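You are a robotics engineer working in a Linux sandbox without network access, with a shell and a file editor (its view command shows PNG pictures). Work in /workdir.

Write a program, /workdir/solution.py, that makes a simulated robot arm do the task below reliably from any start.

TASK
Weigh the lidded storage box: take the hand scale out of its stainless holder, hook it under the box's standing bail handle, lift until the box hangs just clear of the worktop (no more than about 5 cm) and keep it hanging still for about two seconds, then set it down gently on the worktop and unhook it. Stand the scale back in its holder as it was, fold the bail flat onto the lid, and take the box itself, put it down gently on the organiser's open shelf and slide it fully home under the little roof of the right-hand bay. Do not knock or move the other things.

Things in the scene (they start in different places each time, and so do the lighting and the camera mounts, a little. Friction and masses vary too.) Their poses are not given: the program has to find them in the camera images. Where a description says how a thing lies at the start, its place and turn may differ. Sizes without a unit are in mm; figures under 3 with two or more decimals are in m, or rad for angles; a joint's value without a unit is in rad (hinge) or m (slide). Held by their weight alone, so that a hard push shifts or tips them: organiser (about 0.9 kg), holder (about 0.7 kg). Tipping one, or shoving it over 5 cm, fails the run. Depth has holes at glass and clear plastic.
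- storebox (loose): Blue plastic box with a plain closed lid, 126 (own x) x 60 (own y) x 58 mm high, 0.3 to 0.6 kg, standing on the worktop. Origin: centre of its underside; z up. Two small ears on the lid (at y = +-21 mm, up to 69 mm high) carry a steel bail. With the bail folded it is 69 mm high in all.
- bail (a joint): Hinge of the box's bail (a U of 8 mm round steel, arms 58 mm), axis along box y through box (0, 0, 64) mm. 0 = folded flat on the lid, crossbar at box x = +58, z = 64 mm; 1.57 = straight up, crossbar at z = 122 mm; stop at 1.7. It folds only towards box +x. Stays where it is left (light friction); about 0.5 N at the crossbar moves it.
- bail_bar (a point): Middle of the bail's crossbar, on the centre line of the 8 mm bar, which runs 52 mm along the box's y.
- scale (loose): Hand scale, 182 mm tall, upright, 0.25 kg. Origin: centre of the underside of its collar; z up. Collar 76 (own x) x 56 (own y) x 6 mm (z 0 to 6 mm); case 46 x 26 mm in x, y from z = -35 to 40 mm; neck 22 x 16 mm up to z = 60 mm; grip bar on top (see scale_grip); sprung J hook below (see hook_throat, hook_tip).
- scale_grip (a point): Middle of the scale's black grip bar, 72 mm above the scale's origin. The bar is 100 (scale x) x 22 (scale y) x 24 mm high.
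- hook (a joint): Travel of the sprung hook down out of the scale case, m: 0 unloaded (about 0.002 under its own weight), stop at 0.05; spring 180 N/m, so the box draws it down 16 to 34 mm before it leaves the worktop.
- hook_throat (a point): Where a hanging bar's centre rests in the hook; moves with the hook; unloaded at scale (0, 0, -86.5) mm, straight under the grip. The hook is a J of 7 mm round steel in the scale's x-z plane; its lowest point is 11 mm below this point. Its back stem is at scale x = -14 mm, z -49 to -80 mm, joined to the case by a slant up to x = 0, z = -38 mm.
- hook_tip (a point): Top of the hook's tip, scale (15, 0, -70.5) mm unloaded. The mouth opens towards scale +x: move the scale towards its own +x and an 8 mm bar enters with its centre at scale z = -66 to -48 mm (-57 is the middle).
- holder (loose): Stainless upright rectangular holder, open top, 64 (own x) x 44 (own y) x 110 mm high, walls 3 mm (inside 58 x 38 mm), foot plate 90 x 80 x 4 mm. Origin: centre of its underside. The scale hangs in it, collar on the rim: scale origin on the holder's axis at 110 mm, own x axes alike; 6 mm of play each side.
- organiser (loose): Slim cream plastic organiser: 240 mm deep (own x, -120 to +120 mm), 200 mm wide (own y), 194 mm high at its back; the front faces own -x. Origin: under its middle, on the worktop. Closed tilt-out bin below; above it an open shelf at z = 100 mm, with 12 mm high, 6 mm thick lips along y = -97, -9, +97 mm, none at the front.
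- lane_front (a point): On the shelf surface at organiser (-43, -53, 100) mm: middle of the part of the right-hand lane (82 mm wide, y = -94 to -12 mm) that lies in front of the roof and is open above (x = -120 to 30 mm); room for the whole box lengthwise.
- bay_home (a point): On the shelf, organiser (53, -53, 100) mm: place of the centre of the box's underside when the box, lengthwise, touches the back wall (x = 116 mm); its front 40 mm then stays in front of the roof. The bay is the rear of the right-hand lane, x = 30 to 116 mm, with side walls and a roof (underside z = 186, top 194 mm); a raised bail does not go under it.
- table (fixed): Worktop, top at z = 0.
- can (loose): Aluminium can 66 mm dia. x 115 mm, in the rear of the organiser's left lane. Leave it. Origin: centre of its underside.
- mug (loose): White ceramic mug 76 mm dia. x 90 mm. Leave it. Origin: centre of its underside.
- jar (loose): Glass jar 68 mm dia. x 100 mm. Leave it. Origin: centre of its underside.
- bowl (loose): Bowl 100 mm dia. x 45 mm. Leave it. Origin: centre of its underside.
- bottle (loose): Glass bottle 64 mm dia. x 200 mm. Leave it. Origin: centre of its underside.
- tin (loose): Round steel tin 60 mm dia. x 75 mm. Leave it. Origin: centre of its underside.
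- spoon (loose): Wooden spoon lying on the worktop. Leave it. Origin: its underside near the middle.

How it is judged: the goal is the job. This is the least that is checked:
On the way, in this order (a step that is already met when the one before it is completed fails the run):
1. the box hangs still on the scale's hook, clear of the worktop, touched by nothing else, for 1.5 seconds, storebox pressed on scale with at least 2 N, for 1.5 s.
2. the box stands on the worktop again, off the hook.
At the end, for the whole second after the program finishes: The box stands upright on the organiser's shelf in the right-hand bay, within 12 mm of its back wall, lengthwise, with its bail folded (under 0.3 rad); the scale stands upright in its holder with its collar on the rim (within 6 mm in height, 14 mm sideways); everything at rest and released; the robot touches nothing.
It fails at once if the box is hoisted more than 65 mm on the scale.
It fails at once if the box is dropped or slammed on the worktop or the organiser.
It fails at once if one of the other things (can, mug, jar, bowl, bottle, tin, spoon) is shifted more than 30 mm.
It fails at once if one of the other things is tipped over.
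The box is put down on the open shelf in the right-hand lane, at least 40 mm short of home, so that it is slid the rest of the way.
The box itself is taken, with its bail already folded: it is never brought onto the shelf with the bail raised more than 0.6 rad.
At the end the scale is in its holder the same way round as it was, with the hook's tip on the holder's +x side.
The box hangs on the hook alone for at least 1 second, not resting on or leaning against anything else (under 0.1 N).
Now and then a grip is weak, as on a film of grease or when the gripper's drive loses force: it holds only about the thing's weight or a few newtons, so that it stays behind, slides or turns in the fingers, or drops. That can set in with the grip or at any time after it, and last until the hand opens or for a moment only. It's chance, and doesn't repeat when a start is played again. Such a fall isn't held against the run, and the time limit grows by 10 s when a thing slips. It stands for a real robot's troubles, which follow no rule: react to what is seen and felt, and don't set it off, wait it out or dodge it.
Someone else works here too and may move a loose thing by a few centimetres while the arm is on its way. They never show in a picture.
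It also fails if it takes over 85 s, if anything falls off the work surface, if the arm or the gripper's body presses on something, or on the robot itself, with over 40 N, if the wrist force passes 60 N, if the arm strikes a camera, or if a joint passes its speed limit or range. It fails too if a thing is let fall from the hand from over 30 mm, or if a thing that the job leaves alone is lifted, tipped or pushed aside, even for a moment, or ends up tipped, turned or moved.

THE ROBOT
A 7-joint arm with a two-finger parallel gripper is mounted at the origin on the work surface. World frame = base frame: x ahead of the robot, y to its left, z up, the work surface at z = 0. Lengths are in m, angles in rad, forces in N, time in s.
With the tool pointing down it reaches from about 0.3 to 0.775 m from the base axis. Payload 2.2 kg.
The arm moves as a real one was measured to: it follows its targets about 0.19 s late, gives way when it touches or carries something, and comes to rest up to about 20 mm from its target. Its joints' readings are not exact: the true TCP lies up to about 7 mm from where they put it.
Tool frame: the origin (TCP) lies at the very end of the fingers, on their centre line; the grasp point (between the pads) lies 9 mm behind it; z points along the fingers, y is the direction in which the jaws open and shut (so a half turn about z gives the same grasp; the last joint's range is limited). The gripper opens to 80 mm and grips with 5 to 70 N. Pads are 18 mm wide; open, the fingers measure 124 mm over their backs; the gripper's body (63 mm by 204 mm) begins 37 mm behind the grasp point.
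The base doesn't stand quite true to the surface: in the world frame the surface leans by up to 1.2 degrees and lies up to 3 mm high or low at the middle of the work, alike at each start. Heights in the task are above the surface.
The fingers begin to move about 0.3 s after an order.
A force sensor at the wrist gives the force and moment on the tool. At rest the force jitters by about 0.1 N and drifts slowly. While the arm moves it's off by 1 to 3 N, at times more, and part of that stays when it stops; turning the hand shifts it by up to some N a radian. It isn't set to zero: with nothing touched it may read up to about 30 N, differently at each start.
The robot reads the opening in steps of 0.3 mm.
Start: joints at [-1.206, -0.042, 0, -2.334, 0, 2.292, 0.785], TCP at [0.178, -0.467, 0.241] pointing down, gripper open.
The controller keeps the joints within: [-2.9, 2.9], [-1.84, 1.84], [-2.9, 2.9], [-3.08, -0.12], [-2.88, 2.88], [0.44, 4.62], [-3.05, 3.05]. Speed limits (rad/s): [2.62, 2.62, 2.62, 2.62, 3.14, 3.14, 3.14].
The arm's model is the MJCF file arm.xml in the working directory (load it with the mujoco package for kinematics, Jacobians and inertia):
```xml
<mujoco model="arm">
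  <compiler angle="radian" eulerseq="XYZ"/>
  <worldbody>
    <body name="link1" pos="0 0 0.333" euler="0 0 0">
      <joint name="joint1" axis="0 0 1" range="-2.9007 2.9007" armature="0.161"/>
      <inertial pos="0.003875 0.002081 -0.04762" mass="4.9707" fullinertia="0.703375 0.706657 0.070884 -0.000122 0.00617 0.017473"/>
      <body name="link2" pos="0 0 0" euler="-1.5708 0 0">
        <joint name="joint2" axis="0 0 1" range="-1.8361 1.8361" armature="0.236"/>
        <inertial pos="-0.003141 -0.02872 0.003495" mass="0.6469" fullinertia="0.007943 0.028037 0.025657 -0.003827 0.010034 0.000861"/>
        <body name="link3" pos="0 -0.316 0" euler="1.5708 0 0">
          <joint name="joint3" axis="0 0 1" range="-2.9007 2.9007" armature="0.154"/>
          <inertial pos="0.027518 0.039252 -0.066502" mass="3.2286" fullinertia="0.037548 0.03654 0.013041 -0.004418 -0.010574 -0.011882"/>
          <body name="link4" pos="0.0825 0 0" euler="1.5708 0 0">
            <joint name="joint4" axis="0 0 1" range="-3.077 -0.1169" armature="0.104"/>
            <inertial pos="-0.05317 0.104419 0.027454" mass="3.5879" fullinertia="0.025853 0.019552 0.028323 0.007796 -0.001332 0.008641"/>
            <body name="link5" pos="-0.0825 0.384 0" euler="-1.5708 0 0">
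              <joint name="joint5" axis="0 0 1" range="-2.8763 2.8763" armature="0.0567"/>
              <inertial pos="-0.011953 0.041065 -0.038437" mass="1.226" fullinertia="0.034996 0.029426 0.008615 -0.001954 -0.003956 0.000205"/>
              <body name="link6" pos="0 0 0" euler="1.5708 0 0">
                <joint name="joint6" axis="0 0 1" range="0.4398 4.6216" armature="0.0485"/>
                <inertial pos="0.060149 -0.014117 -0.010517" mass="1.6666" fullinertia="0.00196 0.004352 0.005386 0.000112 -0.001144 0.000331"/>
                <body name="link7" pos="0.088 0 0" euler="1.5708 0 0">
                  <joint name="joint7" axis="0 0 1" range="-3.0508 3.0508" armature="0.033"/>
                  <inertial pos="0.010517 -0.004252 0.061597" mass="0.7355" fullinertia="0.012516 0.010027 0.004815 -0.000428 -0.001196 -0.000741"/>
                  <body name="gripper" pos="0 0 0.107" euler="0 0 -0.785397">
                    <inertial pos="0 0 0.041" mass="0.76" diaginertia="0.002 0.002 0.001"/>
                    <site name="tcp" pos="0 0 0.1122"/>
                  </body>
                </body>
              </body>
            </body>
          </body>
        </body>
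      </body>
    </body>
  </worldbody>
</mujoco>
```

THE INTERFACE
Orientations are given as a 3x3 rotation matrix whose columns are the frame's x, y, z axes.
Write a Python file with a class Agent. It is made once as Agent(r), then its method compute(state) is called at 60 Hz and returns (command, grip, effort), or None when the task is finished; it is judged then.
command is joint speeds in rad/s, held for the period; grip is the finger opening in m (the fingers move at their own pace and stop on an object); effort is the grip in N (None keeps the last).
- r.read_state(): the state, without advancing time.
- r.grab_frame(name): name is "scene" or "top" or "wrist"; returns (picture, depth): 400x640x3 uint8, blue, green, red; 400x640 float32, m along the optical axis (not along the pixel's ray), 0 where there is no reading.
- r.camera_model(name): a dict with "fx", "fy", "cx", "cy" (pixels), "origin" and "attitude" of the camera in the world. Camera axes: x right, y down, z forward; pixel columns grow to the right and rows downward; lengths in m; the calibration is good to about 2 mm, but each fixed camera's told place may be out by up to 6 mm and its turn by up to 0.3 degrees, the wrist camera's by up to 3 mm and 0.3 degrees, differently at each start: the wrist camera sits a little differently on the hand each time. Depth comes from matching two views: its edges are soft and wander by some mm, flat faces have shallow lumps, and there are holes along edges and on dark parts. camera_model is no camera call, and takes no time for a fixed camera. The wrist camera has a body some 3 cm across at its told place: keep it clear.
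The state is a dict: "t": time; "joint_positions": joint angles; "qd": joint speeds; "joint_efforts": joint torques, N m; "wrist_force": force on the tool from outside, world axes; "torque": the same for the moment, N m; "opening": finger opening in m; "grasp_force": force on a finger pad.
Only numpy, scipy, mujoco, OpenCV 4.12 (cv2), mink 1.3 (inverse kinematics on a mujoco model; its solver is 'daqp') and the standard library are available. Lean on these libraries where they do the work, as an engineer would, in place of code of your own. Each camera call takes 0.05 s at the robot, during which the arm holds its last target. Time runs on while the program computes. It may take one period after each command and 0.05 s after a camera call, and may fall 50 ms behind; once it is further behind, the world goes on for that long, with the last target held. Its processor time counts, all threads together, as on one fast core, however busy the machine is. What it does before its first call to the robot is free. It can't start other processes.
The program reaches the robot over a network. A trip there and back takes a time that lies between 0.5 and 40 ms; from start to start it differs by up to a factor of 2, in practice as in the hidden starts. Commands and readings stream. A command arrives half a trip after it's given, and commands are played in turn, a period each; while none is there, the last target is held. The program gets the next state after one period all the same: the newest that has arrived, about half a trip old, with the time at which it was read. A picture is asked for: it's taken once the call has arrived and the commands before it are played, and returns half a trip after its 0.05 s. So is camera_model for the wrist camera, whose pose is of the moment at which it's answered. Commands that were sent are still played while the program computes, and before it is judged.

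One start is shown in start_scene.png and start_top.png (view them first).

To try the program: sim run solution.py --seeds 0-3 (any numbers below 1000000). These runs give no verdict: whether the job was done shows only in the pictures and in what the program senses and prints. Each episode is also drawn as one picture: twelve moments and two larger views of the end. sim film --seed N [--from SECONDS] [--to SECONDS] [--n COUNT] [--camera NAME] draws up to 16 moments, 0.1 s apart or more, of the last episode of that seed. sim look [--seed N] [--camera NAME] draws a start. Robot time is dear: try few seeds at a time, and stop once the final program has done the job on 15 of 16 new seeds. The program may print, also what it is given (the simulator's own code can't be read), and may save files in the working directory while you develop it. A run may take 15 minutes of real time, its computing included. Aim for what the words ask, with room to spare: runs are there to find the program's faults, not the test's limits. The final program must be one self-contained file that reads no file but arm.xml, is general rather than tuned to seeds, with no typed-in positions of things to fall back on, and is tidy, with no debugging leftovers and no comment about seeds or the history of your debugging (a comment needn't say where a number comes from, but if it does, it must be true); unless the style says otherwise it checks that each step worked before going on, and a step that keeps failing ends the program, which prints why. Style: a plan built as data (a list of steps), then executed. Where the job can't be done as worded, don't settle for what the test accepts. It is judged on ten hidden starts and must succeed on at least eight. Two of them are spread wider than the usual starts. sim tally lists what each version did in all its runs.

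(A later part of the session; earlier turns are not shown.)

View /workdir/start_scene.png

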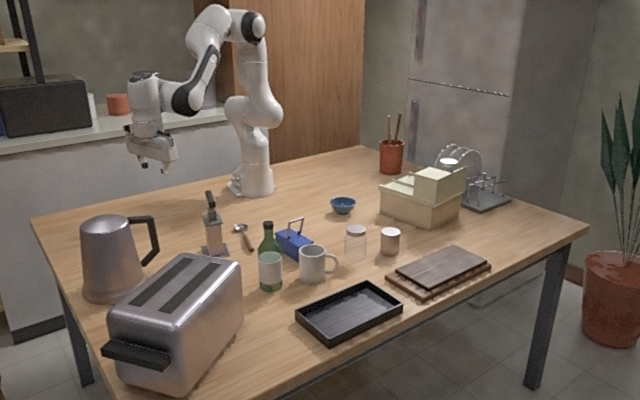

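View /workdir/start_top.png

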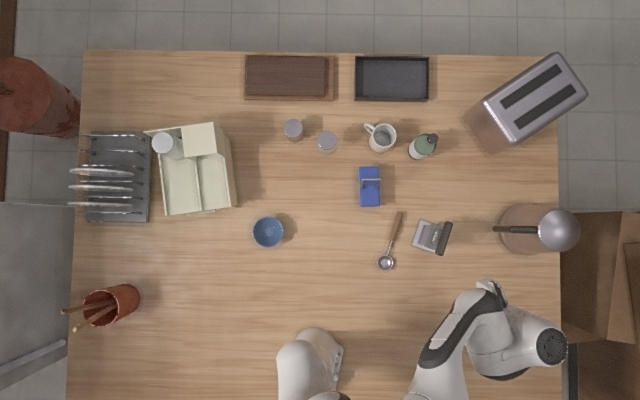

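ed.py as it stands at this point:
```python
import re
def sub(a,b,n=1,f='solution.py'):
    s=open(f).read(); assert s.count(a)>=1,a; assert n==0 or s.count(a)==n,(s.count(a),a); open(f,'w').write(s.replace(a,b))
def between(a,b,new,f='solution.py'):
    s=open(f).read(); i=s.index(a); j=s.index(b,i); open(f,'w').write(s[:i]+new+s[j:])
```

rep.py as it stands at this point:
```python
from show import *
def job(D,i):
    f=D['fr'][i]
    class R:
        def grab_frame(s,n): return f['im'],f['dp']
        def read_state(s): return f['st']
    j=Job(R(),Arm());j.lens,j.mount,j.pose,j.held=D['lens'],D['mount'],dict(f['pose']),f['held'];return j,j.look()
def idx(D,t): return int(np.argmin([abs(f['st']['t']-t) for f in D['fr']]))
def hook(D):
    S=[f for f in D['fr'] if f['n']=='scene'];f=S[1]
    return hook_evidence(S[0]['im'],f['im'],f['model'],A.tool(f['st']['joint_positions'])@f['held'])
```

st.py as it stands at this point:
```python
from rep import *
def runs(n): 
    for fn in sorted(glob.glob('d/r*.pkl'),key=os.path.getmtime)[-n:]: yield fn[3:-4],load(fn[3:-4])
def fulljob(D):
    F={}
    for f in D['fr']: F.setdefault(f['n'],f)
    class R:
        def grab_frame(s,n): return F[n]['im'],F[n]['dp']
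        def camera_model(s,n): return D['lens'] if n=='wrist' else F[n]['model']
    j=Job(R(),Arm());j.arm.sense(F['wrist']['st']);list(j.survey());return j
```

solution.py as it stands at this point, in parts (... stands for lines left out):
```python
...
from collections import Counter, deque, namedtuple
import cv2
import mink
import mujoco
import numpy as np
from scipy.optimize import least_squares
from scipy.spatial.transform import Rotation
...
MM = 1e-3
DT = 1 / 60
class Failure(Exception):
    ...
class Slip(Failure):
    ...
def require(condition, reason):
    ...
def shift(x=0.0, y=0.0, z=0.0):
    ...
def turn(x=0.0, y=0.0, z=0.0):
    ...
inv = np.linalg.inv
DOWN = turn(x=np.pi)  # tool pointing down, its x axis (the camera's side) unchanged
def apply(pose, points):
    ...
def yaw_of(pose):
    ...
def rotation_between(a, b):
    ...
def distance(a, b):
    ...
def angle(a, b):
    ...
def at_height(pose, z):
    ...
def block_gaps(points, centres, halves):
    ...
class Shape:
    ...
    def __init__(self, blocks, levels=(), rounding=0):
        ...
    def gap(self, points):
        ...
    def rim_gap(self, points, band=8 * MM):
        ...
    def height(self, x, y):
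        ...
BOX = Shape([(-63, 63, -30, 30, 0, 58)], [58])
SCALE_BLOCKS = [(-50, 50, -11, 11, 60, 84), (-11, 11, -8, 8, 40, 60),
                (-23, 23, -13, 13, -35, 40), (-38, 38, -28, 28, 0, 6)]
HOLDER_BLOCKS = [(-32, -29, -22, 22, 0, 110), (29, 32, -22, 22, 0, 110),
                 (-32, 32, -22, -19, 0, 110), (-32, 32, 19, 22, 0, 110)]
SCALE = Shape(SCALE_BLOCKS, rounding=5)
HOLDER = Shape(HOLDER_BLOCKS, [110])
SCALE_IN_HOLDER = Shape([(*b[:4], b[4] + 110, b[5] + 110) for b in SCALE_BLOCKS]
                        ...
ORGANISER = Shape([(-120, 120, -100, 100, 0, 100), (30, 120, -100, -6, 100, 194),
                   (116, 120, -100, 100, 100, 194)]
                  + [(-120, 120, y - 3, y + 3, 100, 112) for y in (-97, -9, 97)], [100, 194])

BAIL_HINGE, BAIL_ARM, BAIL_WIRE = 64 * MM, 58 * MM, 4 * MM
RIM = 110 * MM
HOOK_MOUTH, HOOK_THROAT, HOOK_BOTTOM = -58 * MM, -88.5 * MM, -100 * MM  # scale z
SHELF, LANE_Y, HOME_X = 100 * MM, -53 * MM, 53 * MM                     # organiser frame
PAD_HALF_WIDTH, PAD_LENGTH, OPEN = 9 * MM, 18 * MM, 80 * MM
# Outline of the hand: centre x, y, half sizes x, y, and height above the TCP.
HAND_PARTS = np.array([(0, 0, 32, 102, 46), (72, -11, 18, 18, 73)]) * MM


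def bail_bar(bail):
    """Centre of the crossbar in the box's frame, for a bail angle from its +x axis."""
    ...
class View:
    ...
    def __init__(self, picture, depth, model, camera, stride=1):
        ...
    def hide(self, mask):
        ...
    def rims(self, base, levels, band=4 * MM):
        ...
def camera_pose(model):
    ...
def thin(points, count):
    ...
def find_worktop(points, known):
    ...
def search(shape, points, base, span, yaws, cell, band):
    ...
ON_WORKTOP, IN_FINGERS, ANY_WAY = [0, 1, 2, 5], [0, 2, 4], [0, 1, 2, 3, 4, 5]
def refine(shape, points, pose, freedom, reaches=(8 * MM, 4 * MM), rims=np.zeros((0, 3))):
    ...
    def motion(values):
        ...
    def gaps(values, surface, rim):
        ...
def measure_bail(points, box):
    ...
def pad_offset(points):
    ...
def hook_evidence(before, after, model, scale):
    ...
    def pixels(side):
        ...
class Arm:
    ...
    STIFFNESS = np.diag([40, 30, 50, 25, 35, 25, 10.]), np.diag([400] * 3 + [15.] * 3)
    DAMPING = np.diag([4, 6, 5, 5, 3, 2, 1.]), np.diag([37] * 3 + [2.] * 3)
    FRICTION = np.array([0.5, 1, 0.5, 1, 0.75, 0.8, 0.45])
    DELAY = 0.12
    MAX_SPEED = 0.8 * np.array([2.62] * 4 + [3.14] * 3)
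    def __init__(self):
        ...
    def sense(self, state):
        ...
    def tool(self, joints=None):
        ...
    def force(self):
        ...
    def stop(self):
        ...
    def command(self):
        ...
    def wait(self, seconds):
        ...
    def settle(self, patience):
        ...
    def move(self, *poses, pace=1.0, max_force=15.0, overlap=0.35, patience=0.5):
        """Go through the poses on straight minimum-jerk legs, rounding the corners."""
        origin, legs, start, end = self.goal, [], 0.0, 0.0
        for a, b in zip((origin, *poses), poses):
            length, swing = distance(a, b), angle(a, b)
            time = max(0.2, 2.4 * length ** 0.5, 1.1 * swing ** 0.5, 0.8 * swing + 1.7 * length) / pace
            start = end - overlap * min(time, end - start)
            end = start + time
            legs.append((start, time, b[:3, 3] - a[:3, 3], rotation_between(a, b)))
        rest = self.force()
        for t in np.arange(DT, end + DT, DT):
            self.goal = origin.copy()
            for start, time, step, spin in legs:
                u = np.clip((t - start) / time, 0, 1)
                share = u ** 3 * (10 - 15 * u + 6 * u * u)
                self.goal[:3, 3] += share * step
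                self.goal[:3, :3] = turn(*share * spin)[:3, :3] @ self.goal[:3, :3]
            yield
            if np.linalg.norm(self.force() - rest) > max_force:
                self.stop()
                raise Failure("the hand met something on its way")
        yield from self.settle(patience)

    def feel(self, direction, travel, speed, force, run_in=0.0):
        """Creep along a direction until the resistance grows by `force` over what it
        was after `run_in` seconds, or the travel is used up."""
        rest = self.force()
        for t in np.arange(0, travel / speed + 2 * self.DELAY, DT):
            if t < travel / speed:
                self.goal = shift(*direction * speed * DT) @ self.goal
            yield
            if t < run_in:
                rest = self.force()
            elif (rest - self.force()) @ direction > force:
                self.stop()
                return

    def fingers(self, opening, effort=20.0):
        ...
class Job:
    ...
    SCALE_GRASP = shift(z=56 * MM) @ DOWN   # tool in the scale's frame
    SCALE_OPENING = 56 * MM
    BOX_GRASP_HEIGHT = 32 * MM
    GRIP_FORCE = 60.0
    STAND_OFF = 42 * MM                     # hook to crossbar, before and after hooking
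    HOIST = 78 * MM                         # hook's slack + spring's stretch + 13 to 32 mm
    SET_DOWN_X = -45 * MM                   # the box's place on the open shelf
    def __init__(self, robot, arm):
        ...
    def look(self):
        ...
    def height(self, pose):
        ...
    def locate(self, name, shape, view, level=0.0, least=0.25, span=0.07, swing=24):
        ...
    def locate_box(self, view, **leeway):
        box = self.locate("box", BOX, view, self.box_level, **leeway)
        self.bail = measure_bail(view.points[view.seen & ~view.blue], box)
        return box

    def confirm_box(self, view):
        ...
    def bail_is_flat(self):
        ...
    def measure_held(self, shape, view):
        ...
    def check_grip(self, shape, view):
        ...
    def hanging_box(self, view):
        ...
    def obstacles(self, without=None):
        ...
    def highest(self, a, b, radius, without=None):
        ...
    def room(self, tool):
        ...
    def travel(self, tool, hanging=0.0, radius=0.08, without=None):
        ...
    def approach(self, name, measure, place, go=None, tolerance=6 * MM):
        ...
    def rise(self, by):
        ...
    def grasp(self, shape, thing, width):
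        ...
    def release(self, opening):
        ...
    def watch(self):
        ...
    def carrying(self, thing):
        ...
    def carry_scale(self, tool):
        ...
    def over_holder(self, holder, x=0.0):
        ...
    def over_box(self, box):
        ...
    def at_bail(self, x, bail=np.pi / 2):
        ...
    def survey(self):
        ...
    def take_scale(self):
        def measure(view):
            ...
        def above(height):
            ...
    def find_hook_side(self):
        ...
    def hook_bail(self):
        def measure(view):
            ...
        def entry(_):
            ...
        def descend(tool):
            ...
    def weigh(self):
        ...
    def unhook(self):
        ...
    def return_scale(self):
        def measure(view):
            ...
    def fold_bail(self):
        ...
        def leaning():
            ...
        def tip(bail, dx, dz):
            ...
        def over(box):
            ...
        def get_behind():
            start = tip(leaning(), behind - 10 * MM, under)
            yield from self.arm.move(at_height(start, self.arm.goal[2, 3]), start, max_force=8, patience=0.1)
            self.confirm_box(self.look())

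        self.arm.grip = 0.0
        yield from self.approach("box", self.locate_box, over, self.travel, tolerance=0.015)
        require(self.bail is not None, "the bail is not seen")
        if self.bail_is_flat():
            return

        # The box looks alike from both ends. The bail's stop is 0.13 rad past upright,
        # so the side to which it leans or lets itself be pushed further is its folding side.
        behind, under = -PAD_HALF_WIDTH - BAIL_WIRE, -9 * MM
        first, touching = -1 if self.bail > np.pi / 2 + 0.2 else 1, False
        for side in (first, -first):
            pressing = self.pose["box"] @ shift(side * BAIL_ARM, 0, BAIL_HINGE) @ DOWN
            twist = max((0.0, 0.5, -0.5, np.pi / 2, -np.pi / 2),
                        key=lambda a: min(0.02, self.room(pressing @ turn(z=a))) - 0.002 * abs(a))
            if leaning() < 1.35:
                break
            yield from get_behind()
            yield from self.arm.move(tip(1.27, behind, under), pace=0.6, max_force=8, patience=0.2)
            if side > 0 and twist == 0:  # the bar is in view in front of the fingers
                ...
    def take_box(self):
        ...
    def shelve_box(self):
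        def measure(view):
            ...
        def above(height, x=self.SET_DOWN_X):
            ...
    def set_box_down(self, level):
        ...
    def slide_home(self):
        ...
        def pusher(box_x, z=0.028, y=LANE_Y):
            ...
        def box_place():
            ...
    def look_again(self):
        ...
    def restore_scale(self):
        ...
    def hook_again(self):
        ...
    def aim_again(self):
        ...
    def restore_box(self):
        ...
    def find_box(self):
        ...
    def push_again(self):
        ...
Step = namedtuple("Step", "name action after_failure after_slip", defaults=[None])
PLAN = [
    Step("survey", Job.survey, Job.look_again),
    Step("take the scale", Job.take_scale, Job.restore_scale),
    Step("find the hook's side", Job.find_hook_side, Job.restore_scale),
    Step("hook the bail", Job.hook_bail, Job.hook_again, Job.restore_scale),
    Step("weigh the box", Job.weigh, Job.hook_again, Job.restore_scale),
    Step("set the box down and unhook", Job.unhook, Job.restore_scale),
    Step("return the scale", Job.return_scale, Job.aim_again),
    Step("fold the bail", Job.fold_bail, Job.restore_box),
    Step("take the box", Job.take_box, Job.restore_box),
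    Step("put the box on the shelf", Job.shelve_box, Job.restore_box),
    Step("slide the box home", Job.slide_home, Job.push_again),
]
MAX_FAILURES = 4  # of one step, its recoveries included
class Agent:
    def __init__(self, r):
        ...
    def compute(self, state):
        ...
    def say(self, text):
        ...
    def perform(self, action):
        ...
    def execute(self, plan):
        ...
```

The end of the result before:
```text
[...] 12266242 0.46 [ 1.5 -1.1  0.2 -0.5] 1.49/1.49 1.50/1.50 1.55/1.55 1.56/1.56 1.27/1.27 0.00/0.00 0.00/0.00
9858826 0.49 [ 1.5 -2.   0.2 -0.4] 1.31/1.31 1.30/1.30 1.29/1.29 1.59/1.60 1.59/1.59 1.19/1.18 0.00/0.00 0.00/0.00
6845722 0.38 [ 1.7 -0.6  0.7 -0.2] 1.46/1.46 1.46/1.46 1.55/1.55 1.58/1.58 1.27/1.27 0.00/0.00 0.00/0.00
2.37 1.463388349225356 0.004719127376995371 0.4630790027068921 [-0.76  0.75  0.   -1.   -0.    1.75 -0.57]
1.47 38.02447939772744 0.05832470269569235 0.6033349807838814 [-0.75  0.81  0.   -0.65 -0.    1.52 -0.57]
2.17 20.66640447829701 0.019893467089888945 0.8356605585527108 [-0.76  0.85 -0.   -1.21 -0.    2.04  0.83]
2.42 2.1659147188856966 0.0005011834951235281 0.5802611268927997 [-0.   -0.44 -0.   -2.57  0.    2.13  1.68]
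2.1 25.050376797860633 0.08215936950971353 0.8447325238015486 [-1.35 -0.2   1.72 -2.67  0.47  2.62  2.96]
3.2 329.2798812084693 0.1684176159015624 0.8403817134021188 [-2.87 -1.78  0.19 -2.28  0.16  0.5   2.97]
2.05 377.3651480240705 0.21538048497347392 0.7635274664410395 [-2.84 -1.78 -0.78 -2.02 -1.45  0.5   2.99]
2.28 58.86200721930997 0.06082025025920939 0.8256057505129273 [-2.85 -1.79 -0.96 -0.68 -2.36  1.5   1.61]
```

```bash
cd /workdir; cat > e6.py <<'E'
from ed import *
sub('''            twist = max((0.0, 0.5, -0.5, np.pi / 2, -np.pi / 2),
                        key=lambda a: min(0.02, self.room(pressing @ turn(z=a))) - 0.002 * abs(a))
''','''            twists = [a for a in (0.0, 0.5, -0.5, np.pi / 2, -np.pi / 2) if a == 0 or abs(yaw_of(pressing) - a) < 1.6]
            twist = max(twists, key=lambda a: min(0.02, self.room(pressing @ turn(z=a))) - 0.002 * abs(a))
            behind = -BAIL_WIRE - PAD_HALF_WIDTH * np.cos(twist) - FINGERTIP * abs(np.sin(twist))
''')
sub('''        behind, under = -PAD_HALF_WIDTH - BAIL_WIRE, -9 * MM
''','''        under = -9 * MM
''')
sub('if side > 0 and twist == 0:','if side > 0 and abs(twist) < 1:')
sub('PAD_HALF_WIDTH, PAD_LENGTH, OPEN = 9 * MM, 18 * MM, 80 * MM','PAD_HALF_WIDTH, PAD_LENGTH, FINGERTIP, OPEN = 9 * MM, 18 * MM, 14 * MM, 80 * MM')
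E
python3 e6.py
cat > inj.sh <<'E'
cat solution.py devtail.py $2 > dev.py; sim run dev.py --seeds $1
E
# A: hook facing the robot, wrong-side probe first, box dropped in mid-carry
cat > iA.py <<'E'

_Dev=Agent
class Agent(_Dev):
    def compute(s,st):
        j=s.job
        if j.clutter is not None and not hasattr(s,'f1'):
            s.f1=1; j.pose['holder']=j.pose['holder']@turn(z=np.pi); j.outline['holder']=j.outline['holder']*(-1,-1,1)
        o=super().compute(st)
        if o is None: return o
        if j.width and j.width>.05 and not hasattr(s,'f2') and s.arm.goal[2,3]>.16 and distance(s.arm.goal,j.pose['box'])>.2:
            s.f2=st['t']; print('INJECT drop',st['t'])
        if hasattr(s,'f2') and st['t']<s.f2+.15: return o[0],.08,o[2]
        return o
E
sed 's/first, touching = -1 if self.bail > np.pi \/ 2 + 0.2 else 1, False/first, touching = -1, False/' solution.py > tmp.py; cat tmp.py devtail.py iA.py > dev.py; sim run dev.py --seeds 14
```

```text
seed 14: ran (71.76 s, 3.07 s of it while the program computed)
  peaks (forces smoothed over 0.04 s; joint_speed as a share of its limit): {'wrist_N': 9.84, 'joint_speed': 0.86}
  printed:
      0.4 s  done: survey
      8.5 s  done: take the scale
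     13.8 s  done: find the hook's side
     21.4 s  done: hook the bail
     25.0 s  could not weigh the box: the box does not hang clear of the worktop
     31.8 s  done: find the hook's side
     36.5 s  done: hook the bail
     40.2 s  could not weigh the box: the box does not hang clear of the worktop
     47.0 s  done: find the hook's side
     51.7 s  done: hook the bail
     55.2 s  could not weigh the box: the box does not hang clear of the worktop
     61.9 s  done: find the hook's side
     66.6 s  done: hook the bail
     70.3 s  could not weigh the box: the box does not hang clear of the worktop
     70.3 s  giving up: the step 'weigh the box' keeps failing
    d/r5777134.pkl
seed 14 drawn, picture: /workdir/pics/film_21_14.png
1 run
```

```bash
cd /workdir; python3 show.py -1 8 26; python3 - <<'E'
from rep import *
D=load('-1');S=[f for f in D['fr'] if f['n']=='scene'];o=[]
for f in S[1:]:
  T=A.tool(f['st']['joint_positions'])@f['held'];P=apply(inv(camera_pose(f['model']))@T,np.array([0,0,-.04]));K=f['model'];u,v=int(P[0]/P[2]*K['fx']+K['cx']),int(P[1]/P[2]*K['fy']+K['cy'])
  print(hook_evidence(S[0]['im'],f['im'],K,T))
  c=lambda a:cv2.resize(a[v-45:v+45,u-35:u+35],None,fx=5,fy=5,interpolation=cv2.INTER_CUBIC)
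  o.append(np.vstack([c(f['im']),c(cv2.absdiff(f['im'],S[0]['im']))]))
cv2.imwrite('m2.png',np.hstack(o))
E
```

View /workdir/m.png

View /workdir/m2.png

```text
8.5 wrist [ 544.8 -260.   296.4 -177.7] held [ 0.12 -0.   56.69  0.31] None F [ 3.32  3.73 -3.57] 60.0
12.2 scene [135.7 -37.6 520.8  26.4] held [ 0.12 -0.   56.69  0.31] None F [ 4.12  3.36 -4.09] 60.0
12.2 wrist [135.8 -37.6 521.   26.4] held [-0.14 -0.   56.49  0.39] None F [ 4.4   3.39 -4.23] 60.0
13.7 scene [138.3 -33.3 509.5  54.5] held [-0.14 -0.   56.49  0.39] None F [4.65 3.24 2.07] 60.0
13.8 wrist [138.3 -33.4 509.6  54.5] held [ 0.53 -0.   56.46 -0.2 ] None F [4.43 3.39 2.03] 60.0
15.8 wrist [617.5 134.8 474.9 -13.5] held [ 0.3  -0.   56.69  0.11] b[598.3  16.3 -29.5 -22.1] 1.58 F [ 6.78 11.39 -7.07] 60.0
17.1 wrist [671.5  39.8 397.8 -19. ] held [ 0.17 -0.   56.65  0.22] b[574.   28.5   1.3 -22.4] 1.52 F [ 3.93  3.   -3.75] 60.0
18.4 wrist [666.2  58.  417.6 -18.9] held [ 0.16 -0.   56.64  0.25] b[573.6  24.6   1.3 -21.2] 1.52 F [ 3.65  2.7  -4.39] 60.0
21.4 wrist [672.   22.2 391.9 -17.2] held [ 0.1  -0.   56.61  0.29] b[574.   26.2   0.7 -24.5] 1.52 F [ 3.94  3.05 -3.84] 60.0
22.5 wrist [670.   26.1 405.9 -20.9] held [ 0.05 -0.   56.61  0.3 ] 1.52 F [ 3.68  2.93 -4.15] 60.0
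23.5 wrist [669.   26.7 411.9 -20.9] held [ 0.1  -0.   56.59  0.28] 1.52 F [ 3.97  2.94 -4.2 ] 60.0
24.6 wrist [667.6  26.6 419.2 -21.2] held [ 0.12 -0.   56.64  0.21] 1.52 F [ 3.61  3.13 -4.31] 60.0
25.0 wrist [667.6  26.6 419.2 -21.2] held [ 0.1  -0.   56.61  0.26] 1.52 F [ 3.85  3.22 -4.42] 60.0
26.0 wrist [667.9  27.  417.7 -21.2] held [ 0.12 -0.   56.63  0.24] 1.52 F [ 3.69  3.14 -4.25] 60.0
0.0038730502
-0.23852754
-0.19975597
-0.15023547
-0.08578324
```

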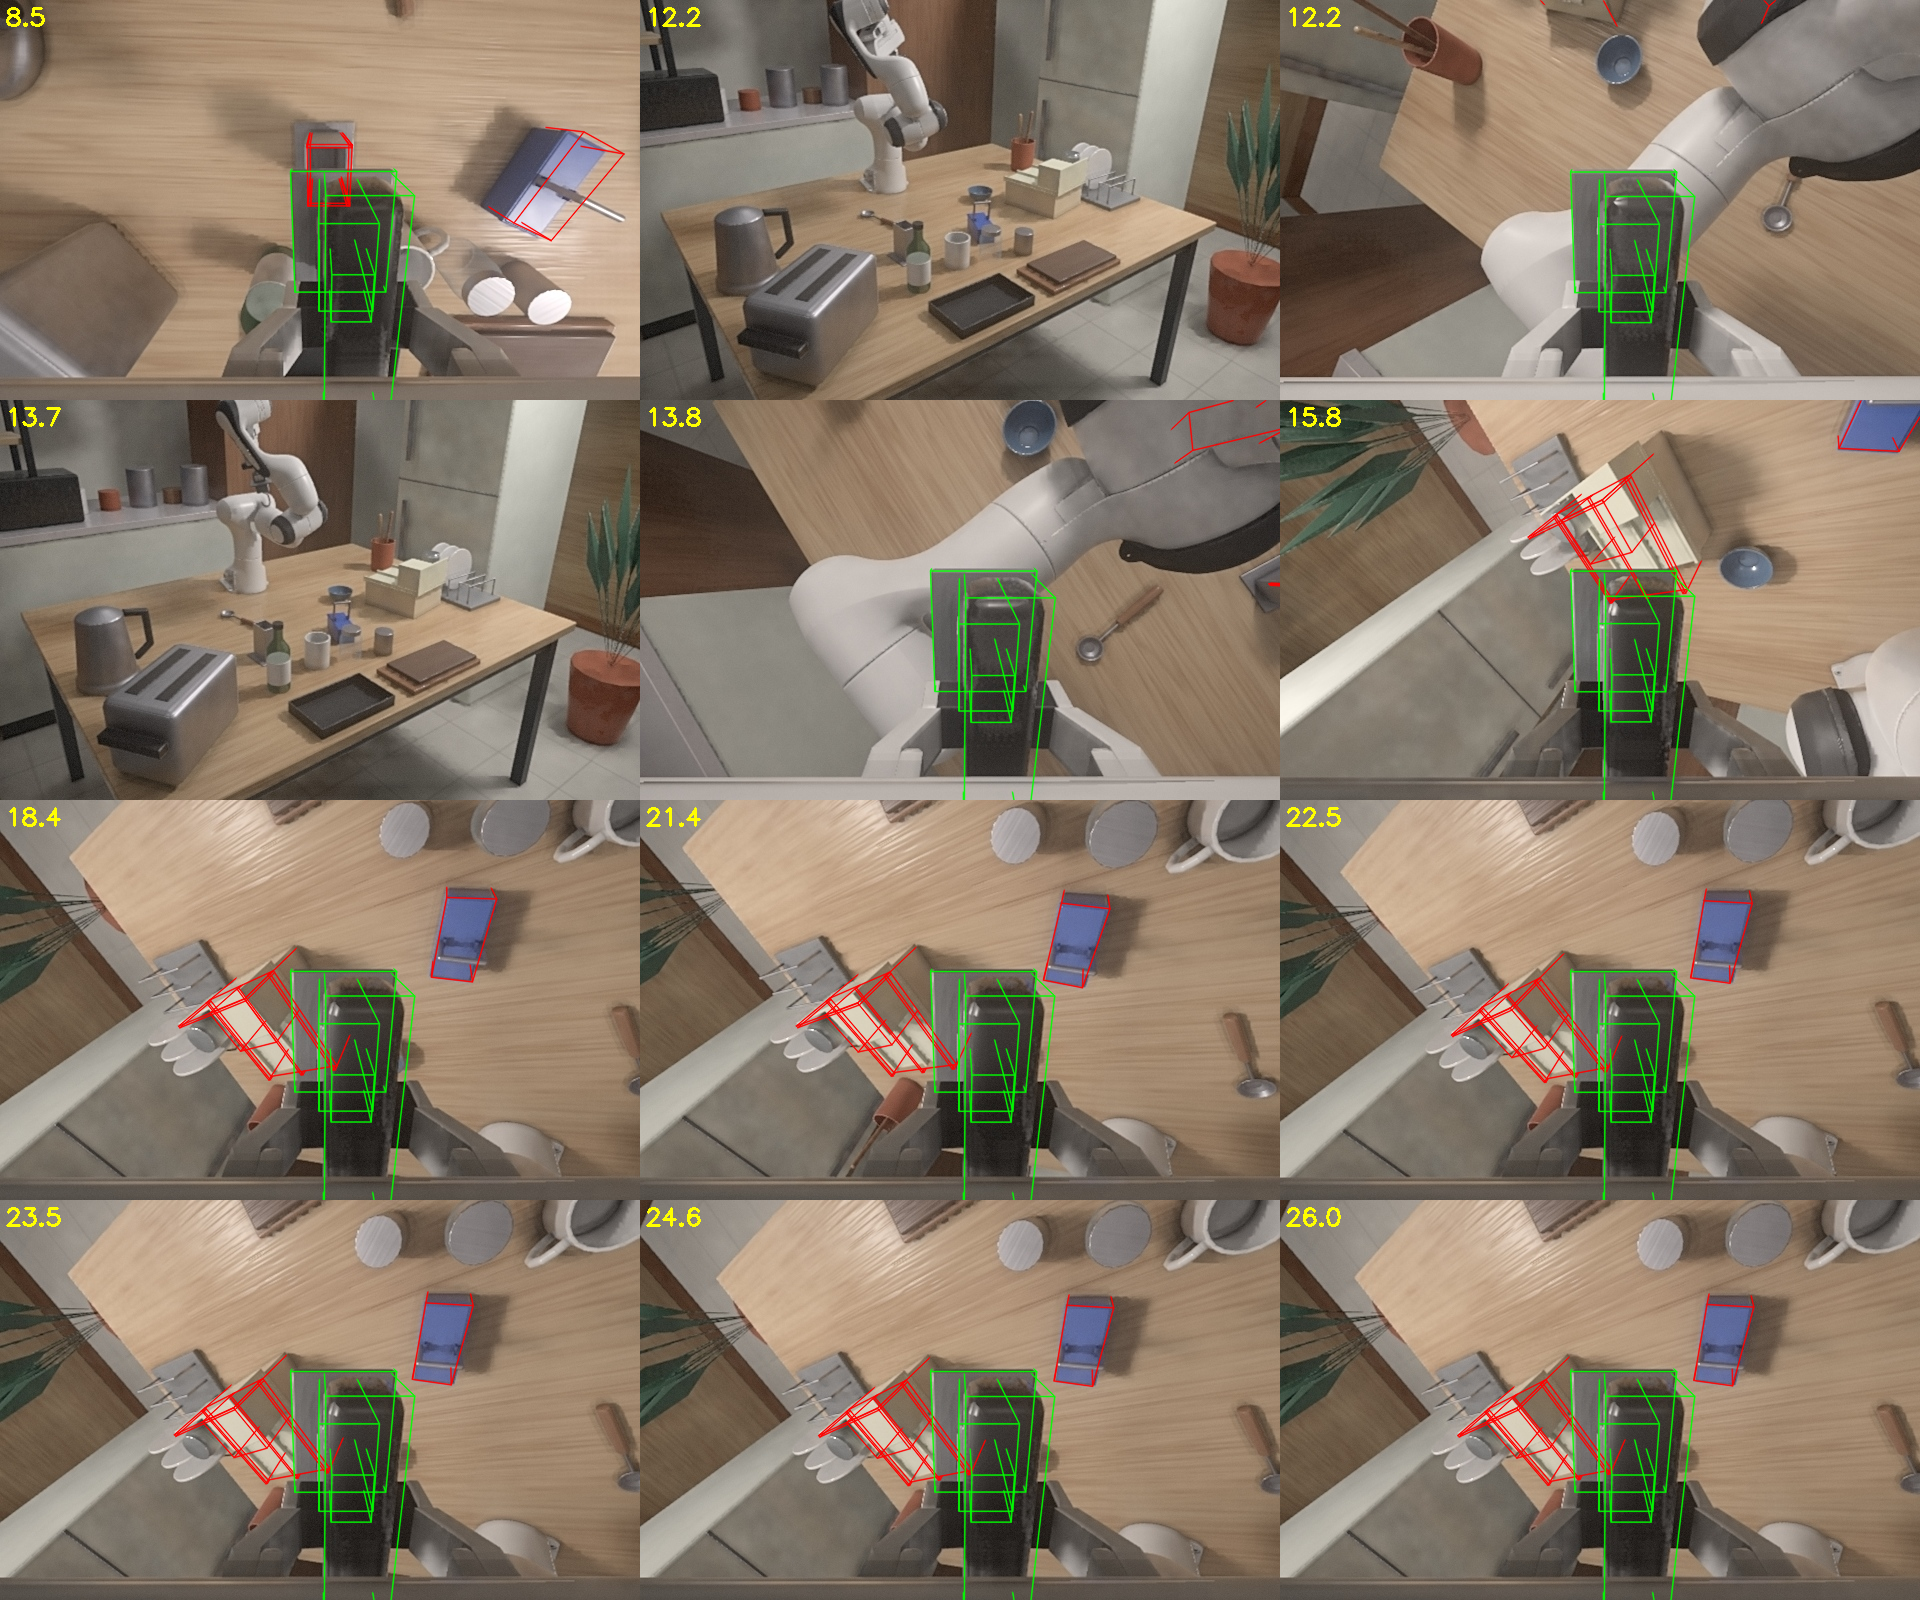

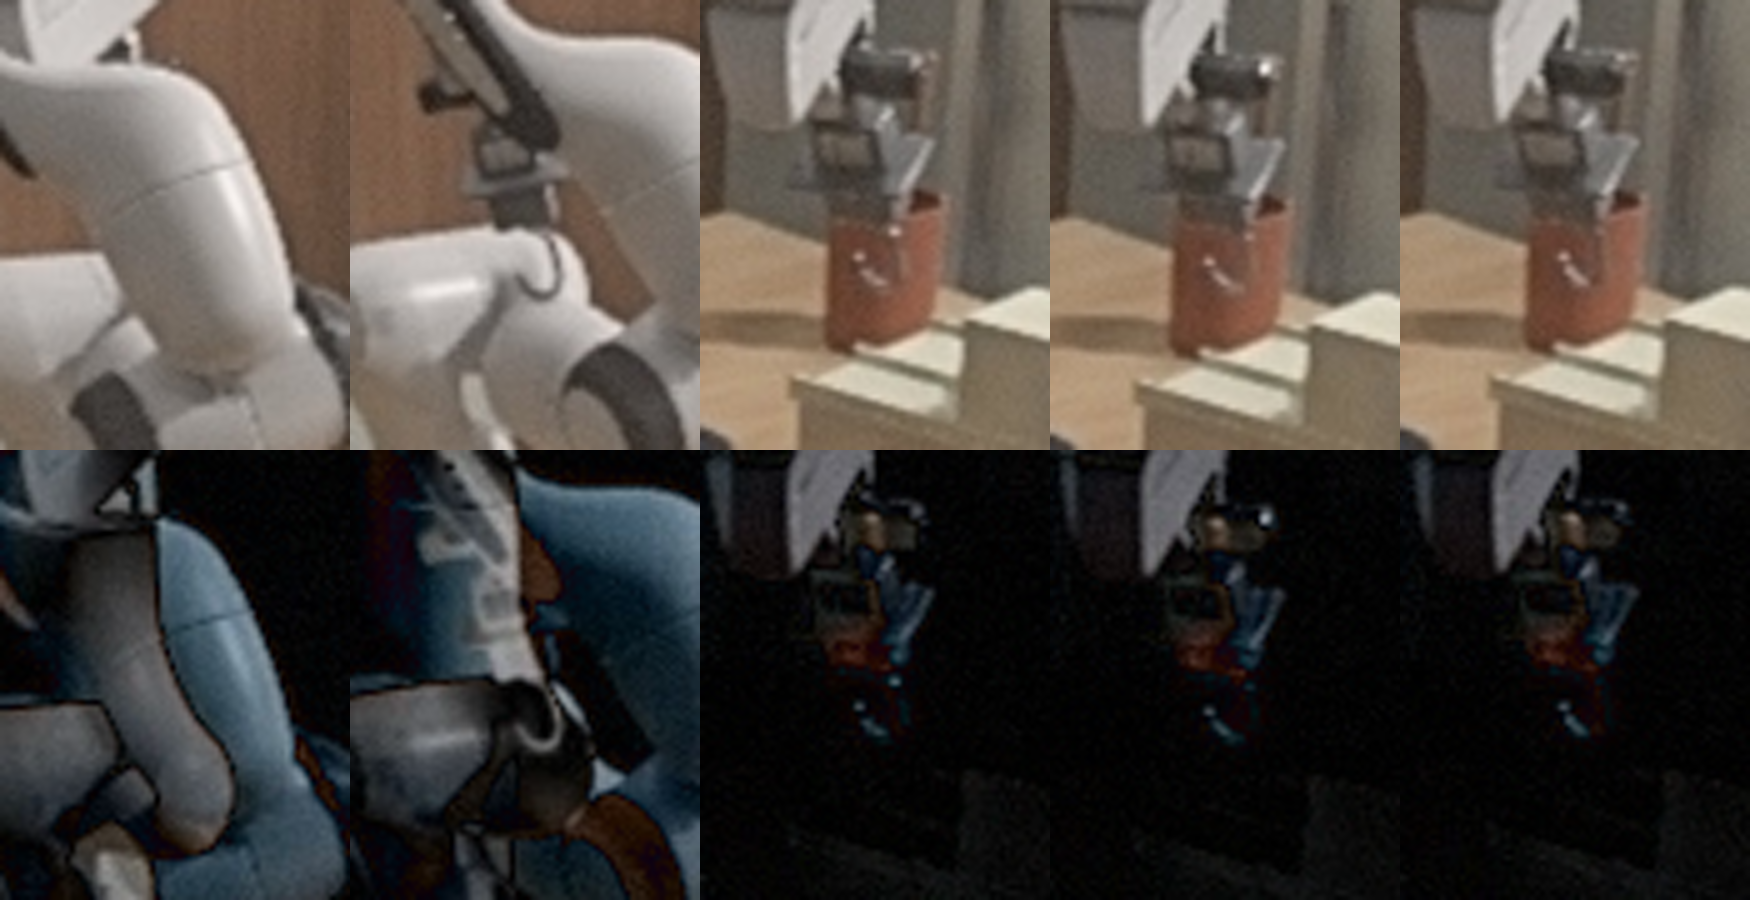

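```bash
cd /workdir; cat > e7.py <<'E'
from ed import *
between('        origin, legs, start, end = self.goal','        rest = self.force()\n        for t in np.arange(DT','''        origin, legs, start, end = self.goal, [], 0.0, 0.0
        wrist = self.config.q[6]
        for a, b in zip((origin, *poses), poses):
            spin = rotation_between(a, b)
            wrist += np.arctan2(b[1, 3], b[0, 3]) - np.arctan2(a[1, 3], a[0, 3])
            if abs(wrist - spin[2]) > 3 and abs(spin[2]) > 2:  # the last joint must go the long way round
                spin = spin * (1 - 2 * np.pi / np.linalg.norm(spin))
            wrist -= spin[2]
            length, swing = distance(a, b), np.linalg.norm(spin)
            time = max(0.2, 2.4 * length ** 0.5, 1.1 * swing ** 0.5, 0.8 * swing + 1.7 * length) / pace
            start = end - overlap * min(time, end - start)
            end = start + time
            legs.append((start, time, b[:3, 3] - a[:3, 3], spin))
''')
sub('''                raise Failure("the hand met something on its way")
''','''                raise Failure("the hand met something on its way")
            if distance(self.tool(self.config.q), self.goal) > 0.06:
                self.stop()
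                raise Failure("the pose is out of the arm's reach")
''')
sub("view.points[view.seen & ~view.blue], box","view.points[view.seen], box")
E
python3 e7.py; python3 - <<'E'
from st import *
for k,D in runs(15):
    out=[];bl=0
    for i,f in enumerate(D['fr'][:-1]):
        nx=D['fr'][i+1]
        if f['n']=='scene' or 'box' not in nx['pose']: continue
        if f['n']=='top': cam=camera_pose(f['model']);K=f['model'];B=nx['pose']['box']
        else:
            cam=A.tool(f['st']['joint_positions'])@D['mount'];K=D['lens'];B=nx['pose']['box']
            if f['held'] is not None and f['st']['opening']>.05: B=A.tool(f['st']['joint_positions'])@f['held']
            elif 'box' not in f['pose'] or np.allclose(B,f['pose']['box']): continue
            elif B[2,3]<.05 and nx['bail'] is not None:
                j,v=job(D,i);b=measure_bail(v.points[v.seen],B);bl=max(bl,min(abs(b-nx['bail']),9))
        v=View(f['im'],f['dp'],K,cam);L=apply(inv(B),v.points);m=v.smooth&(abs(L[:,0])<.05)&(abs(L[:,1])<.017)&(abs(L[:,2]-.058)<.004)
        if m.sum()<20: continue
        h=cv2.cvtColor(f['im'],cv2.COLOR_BGR2HSV).reshape(-1,3)[m];out.append((np.percentile(h[:,1],10),np.percentile(h[:,0],5),np.percentile(h[:,0],95),v.blue[m].mean()))
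    o=np.array(out);print(k,o[0],o.min(0),o[:,2].max(),round(bl,2))
E
cat > iA.py <<'E'

_Dev=Agent
class Agent(_Dev):
    def compute(s,st):
        j=s.job
        if j.clutter is not None and not hasattr(s,'f1'):
            s.f1=1; j.pose['holder']=j.pose['holder']@turn(z=np.pi); j.outline['holder']=j.outline['holder']*(-1,-1,1)
        o=super().compute(st)
        if o is None: return o
        if j.width and j.width>.05 and not hasattr(s,'f2') and s.arm.goal[2,3]>.16 and distance(s.arm.goal,j.pose['box'])>.2:
            s.f2=st['t']; print('INJECT drop',st['t'])
        if hasattr(s,'f2') and st['t']<s.f2+.15: return o[0],.08,o[2]
        return o
E
sed 's/first, touching = -1 if self.bail > np.pi \/ 2 + 0.2 else 1, False/first, touching = -1, False/' solution.py > tmp.py; cat tmp.py devtail.py iA.py > dev.py; sim run dev.py --seeds 14
```

```text
214225532 [118.1 112.  113.    1. ] [ 73.   112.   113.     0.91] 118.0 0
214225710 [106. 112. 115.   1.] [ 83.   112.   114.     0.97] 116.0 0.01
214225518 [127. 112. 115.   1.] [110. 112. 114.   1.] 116.0 0.01
214563492 [130. 112. 114.   1.] [100. 112. 114.   1.] 116.0 0
214563493 [125. 112. 114.   1.] [101. 112. 114.   1.] 116.0 0.01
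214563544 [115. 112. 115.   1.] [ 77.   112.   115.     0.94] 118.0 0
7670054 [ 98. 113. 116.   1.] [ 72.   112.   113.     0.91] 118.0 0
15426194 [128. 112. 113.   1.] [102. 112. 113.   1.] 116.0 0.01
5511803 [119.1 112.  114.    1. ] [117. 112. 113.   1.] 114.0 0.01
13408074 [113.4 112.  114.    1. ] [ 75.   112.   114.     0.92] 120.0 0.11
12234429 [111. 113. 115.   1.] [ 95. 112. 114.   1.] 116.0 0.01
12266242 [128. 112. 113.   1.] [ 89.   112.   113.     0.97] 116.0 0
9858826 [124.   112.   113.95   1.  ] [101.   112.   113.95   0.97] 116.0 0.01
6845722 [105. 113. 115.   1.] [105.   112.   114.     0.99] 116.0 0.01
5777134 [128. 112. 113.   1.] [ 84.   112.   113.     0.98] 117.0 0.03
seed 14: ran (78.18 s, 2.58 s of it while the program computed)
  peaks (forces smoothed over 0.04 s; joint_speed as a share of its limit): {'wrist_N': 32.85, 'joint_speed': 0.81}
  printed:
      0.4 s  done: survey
      8.5 s  done: take the scale
     12.8 s  done: find the hook's side
     16.9 s  done: hook the bail
    The box weighs about 0.42 kg and hung 26 mm clear.
     22.7 s  done: weigh the box
     28.0 s  done: set the box down and unhook
     36.6 s  done: return the scale
     50.6 s  done: fold the bail
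     54.2 s  done: take the box
    INJECT drop 55.3
       [55.62 grasp force 23]
     56.0 s  could not put the box on the shelf: it left the fingers
     61.5 s  could not take the box: the hand met something on its way
     66.6 s  could not take the box: the hand met something on its way
     71.7 s  could not take the box: the hand met something on its way
     76.7 s  could not take the box: the hand met something on its way
     76.7 s  giving up: the step 'take the box' keeps failing
    d/r7609610.pkl
seed 14 drawn, picture: /workdir/pics/film_22_14.png
1 run
```

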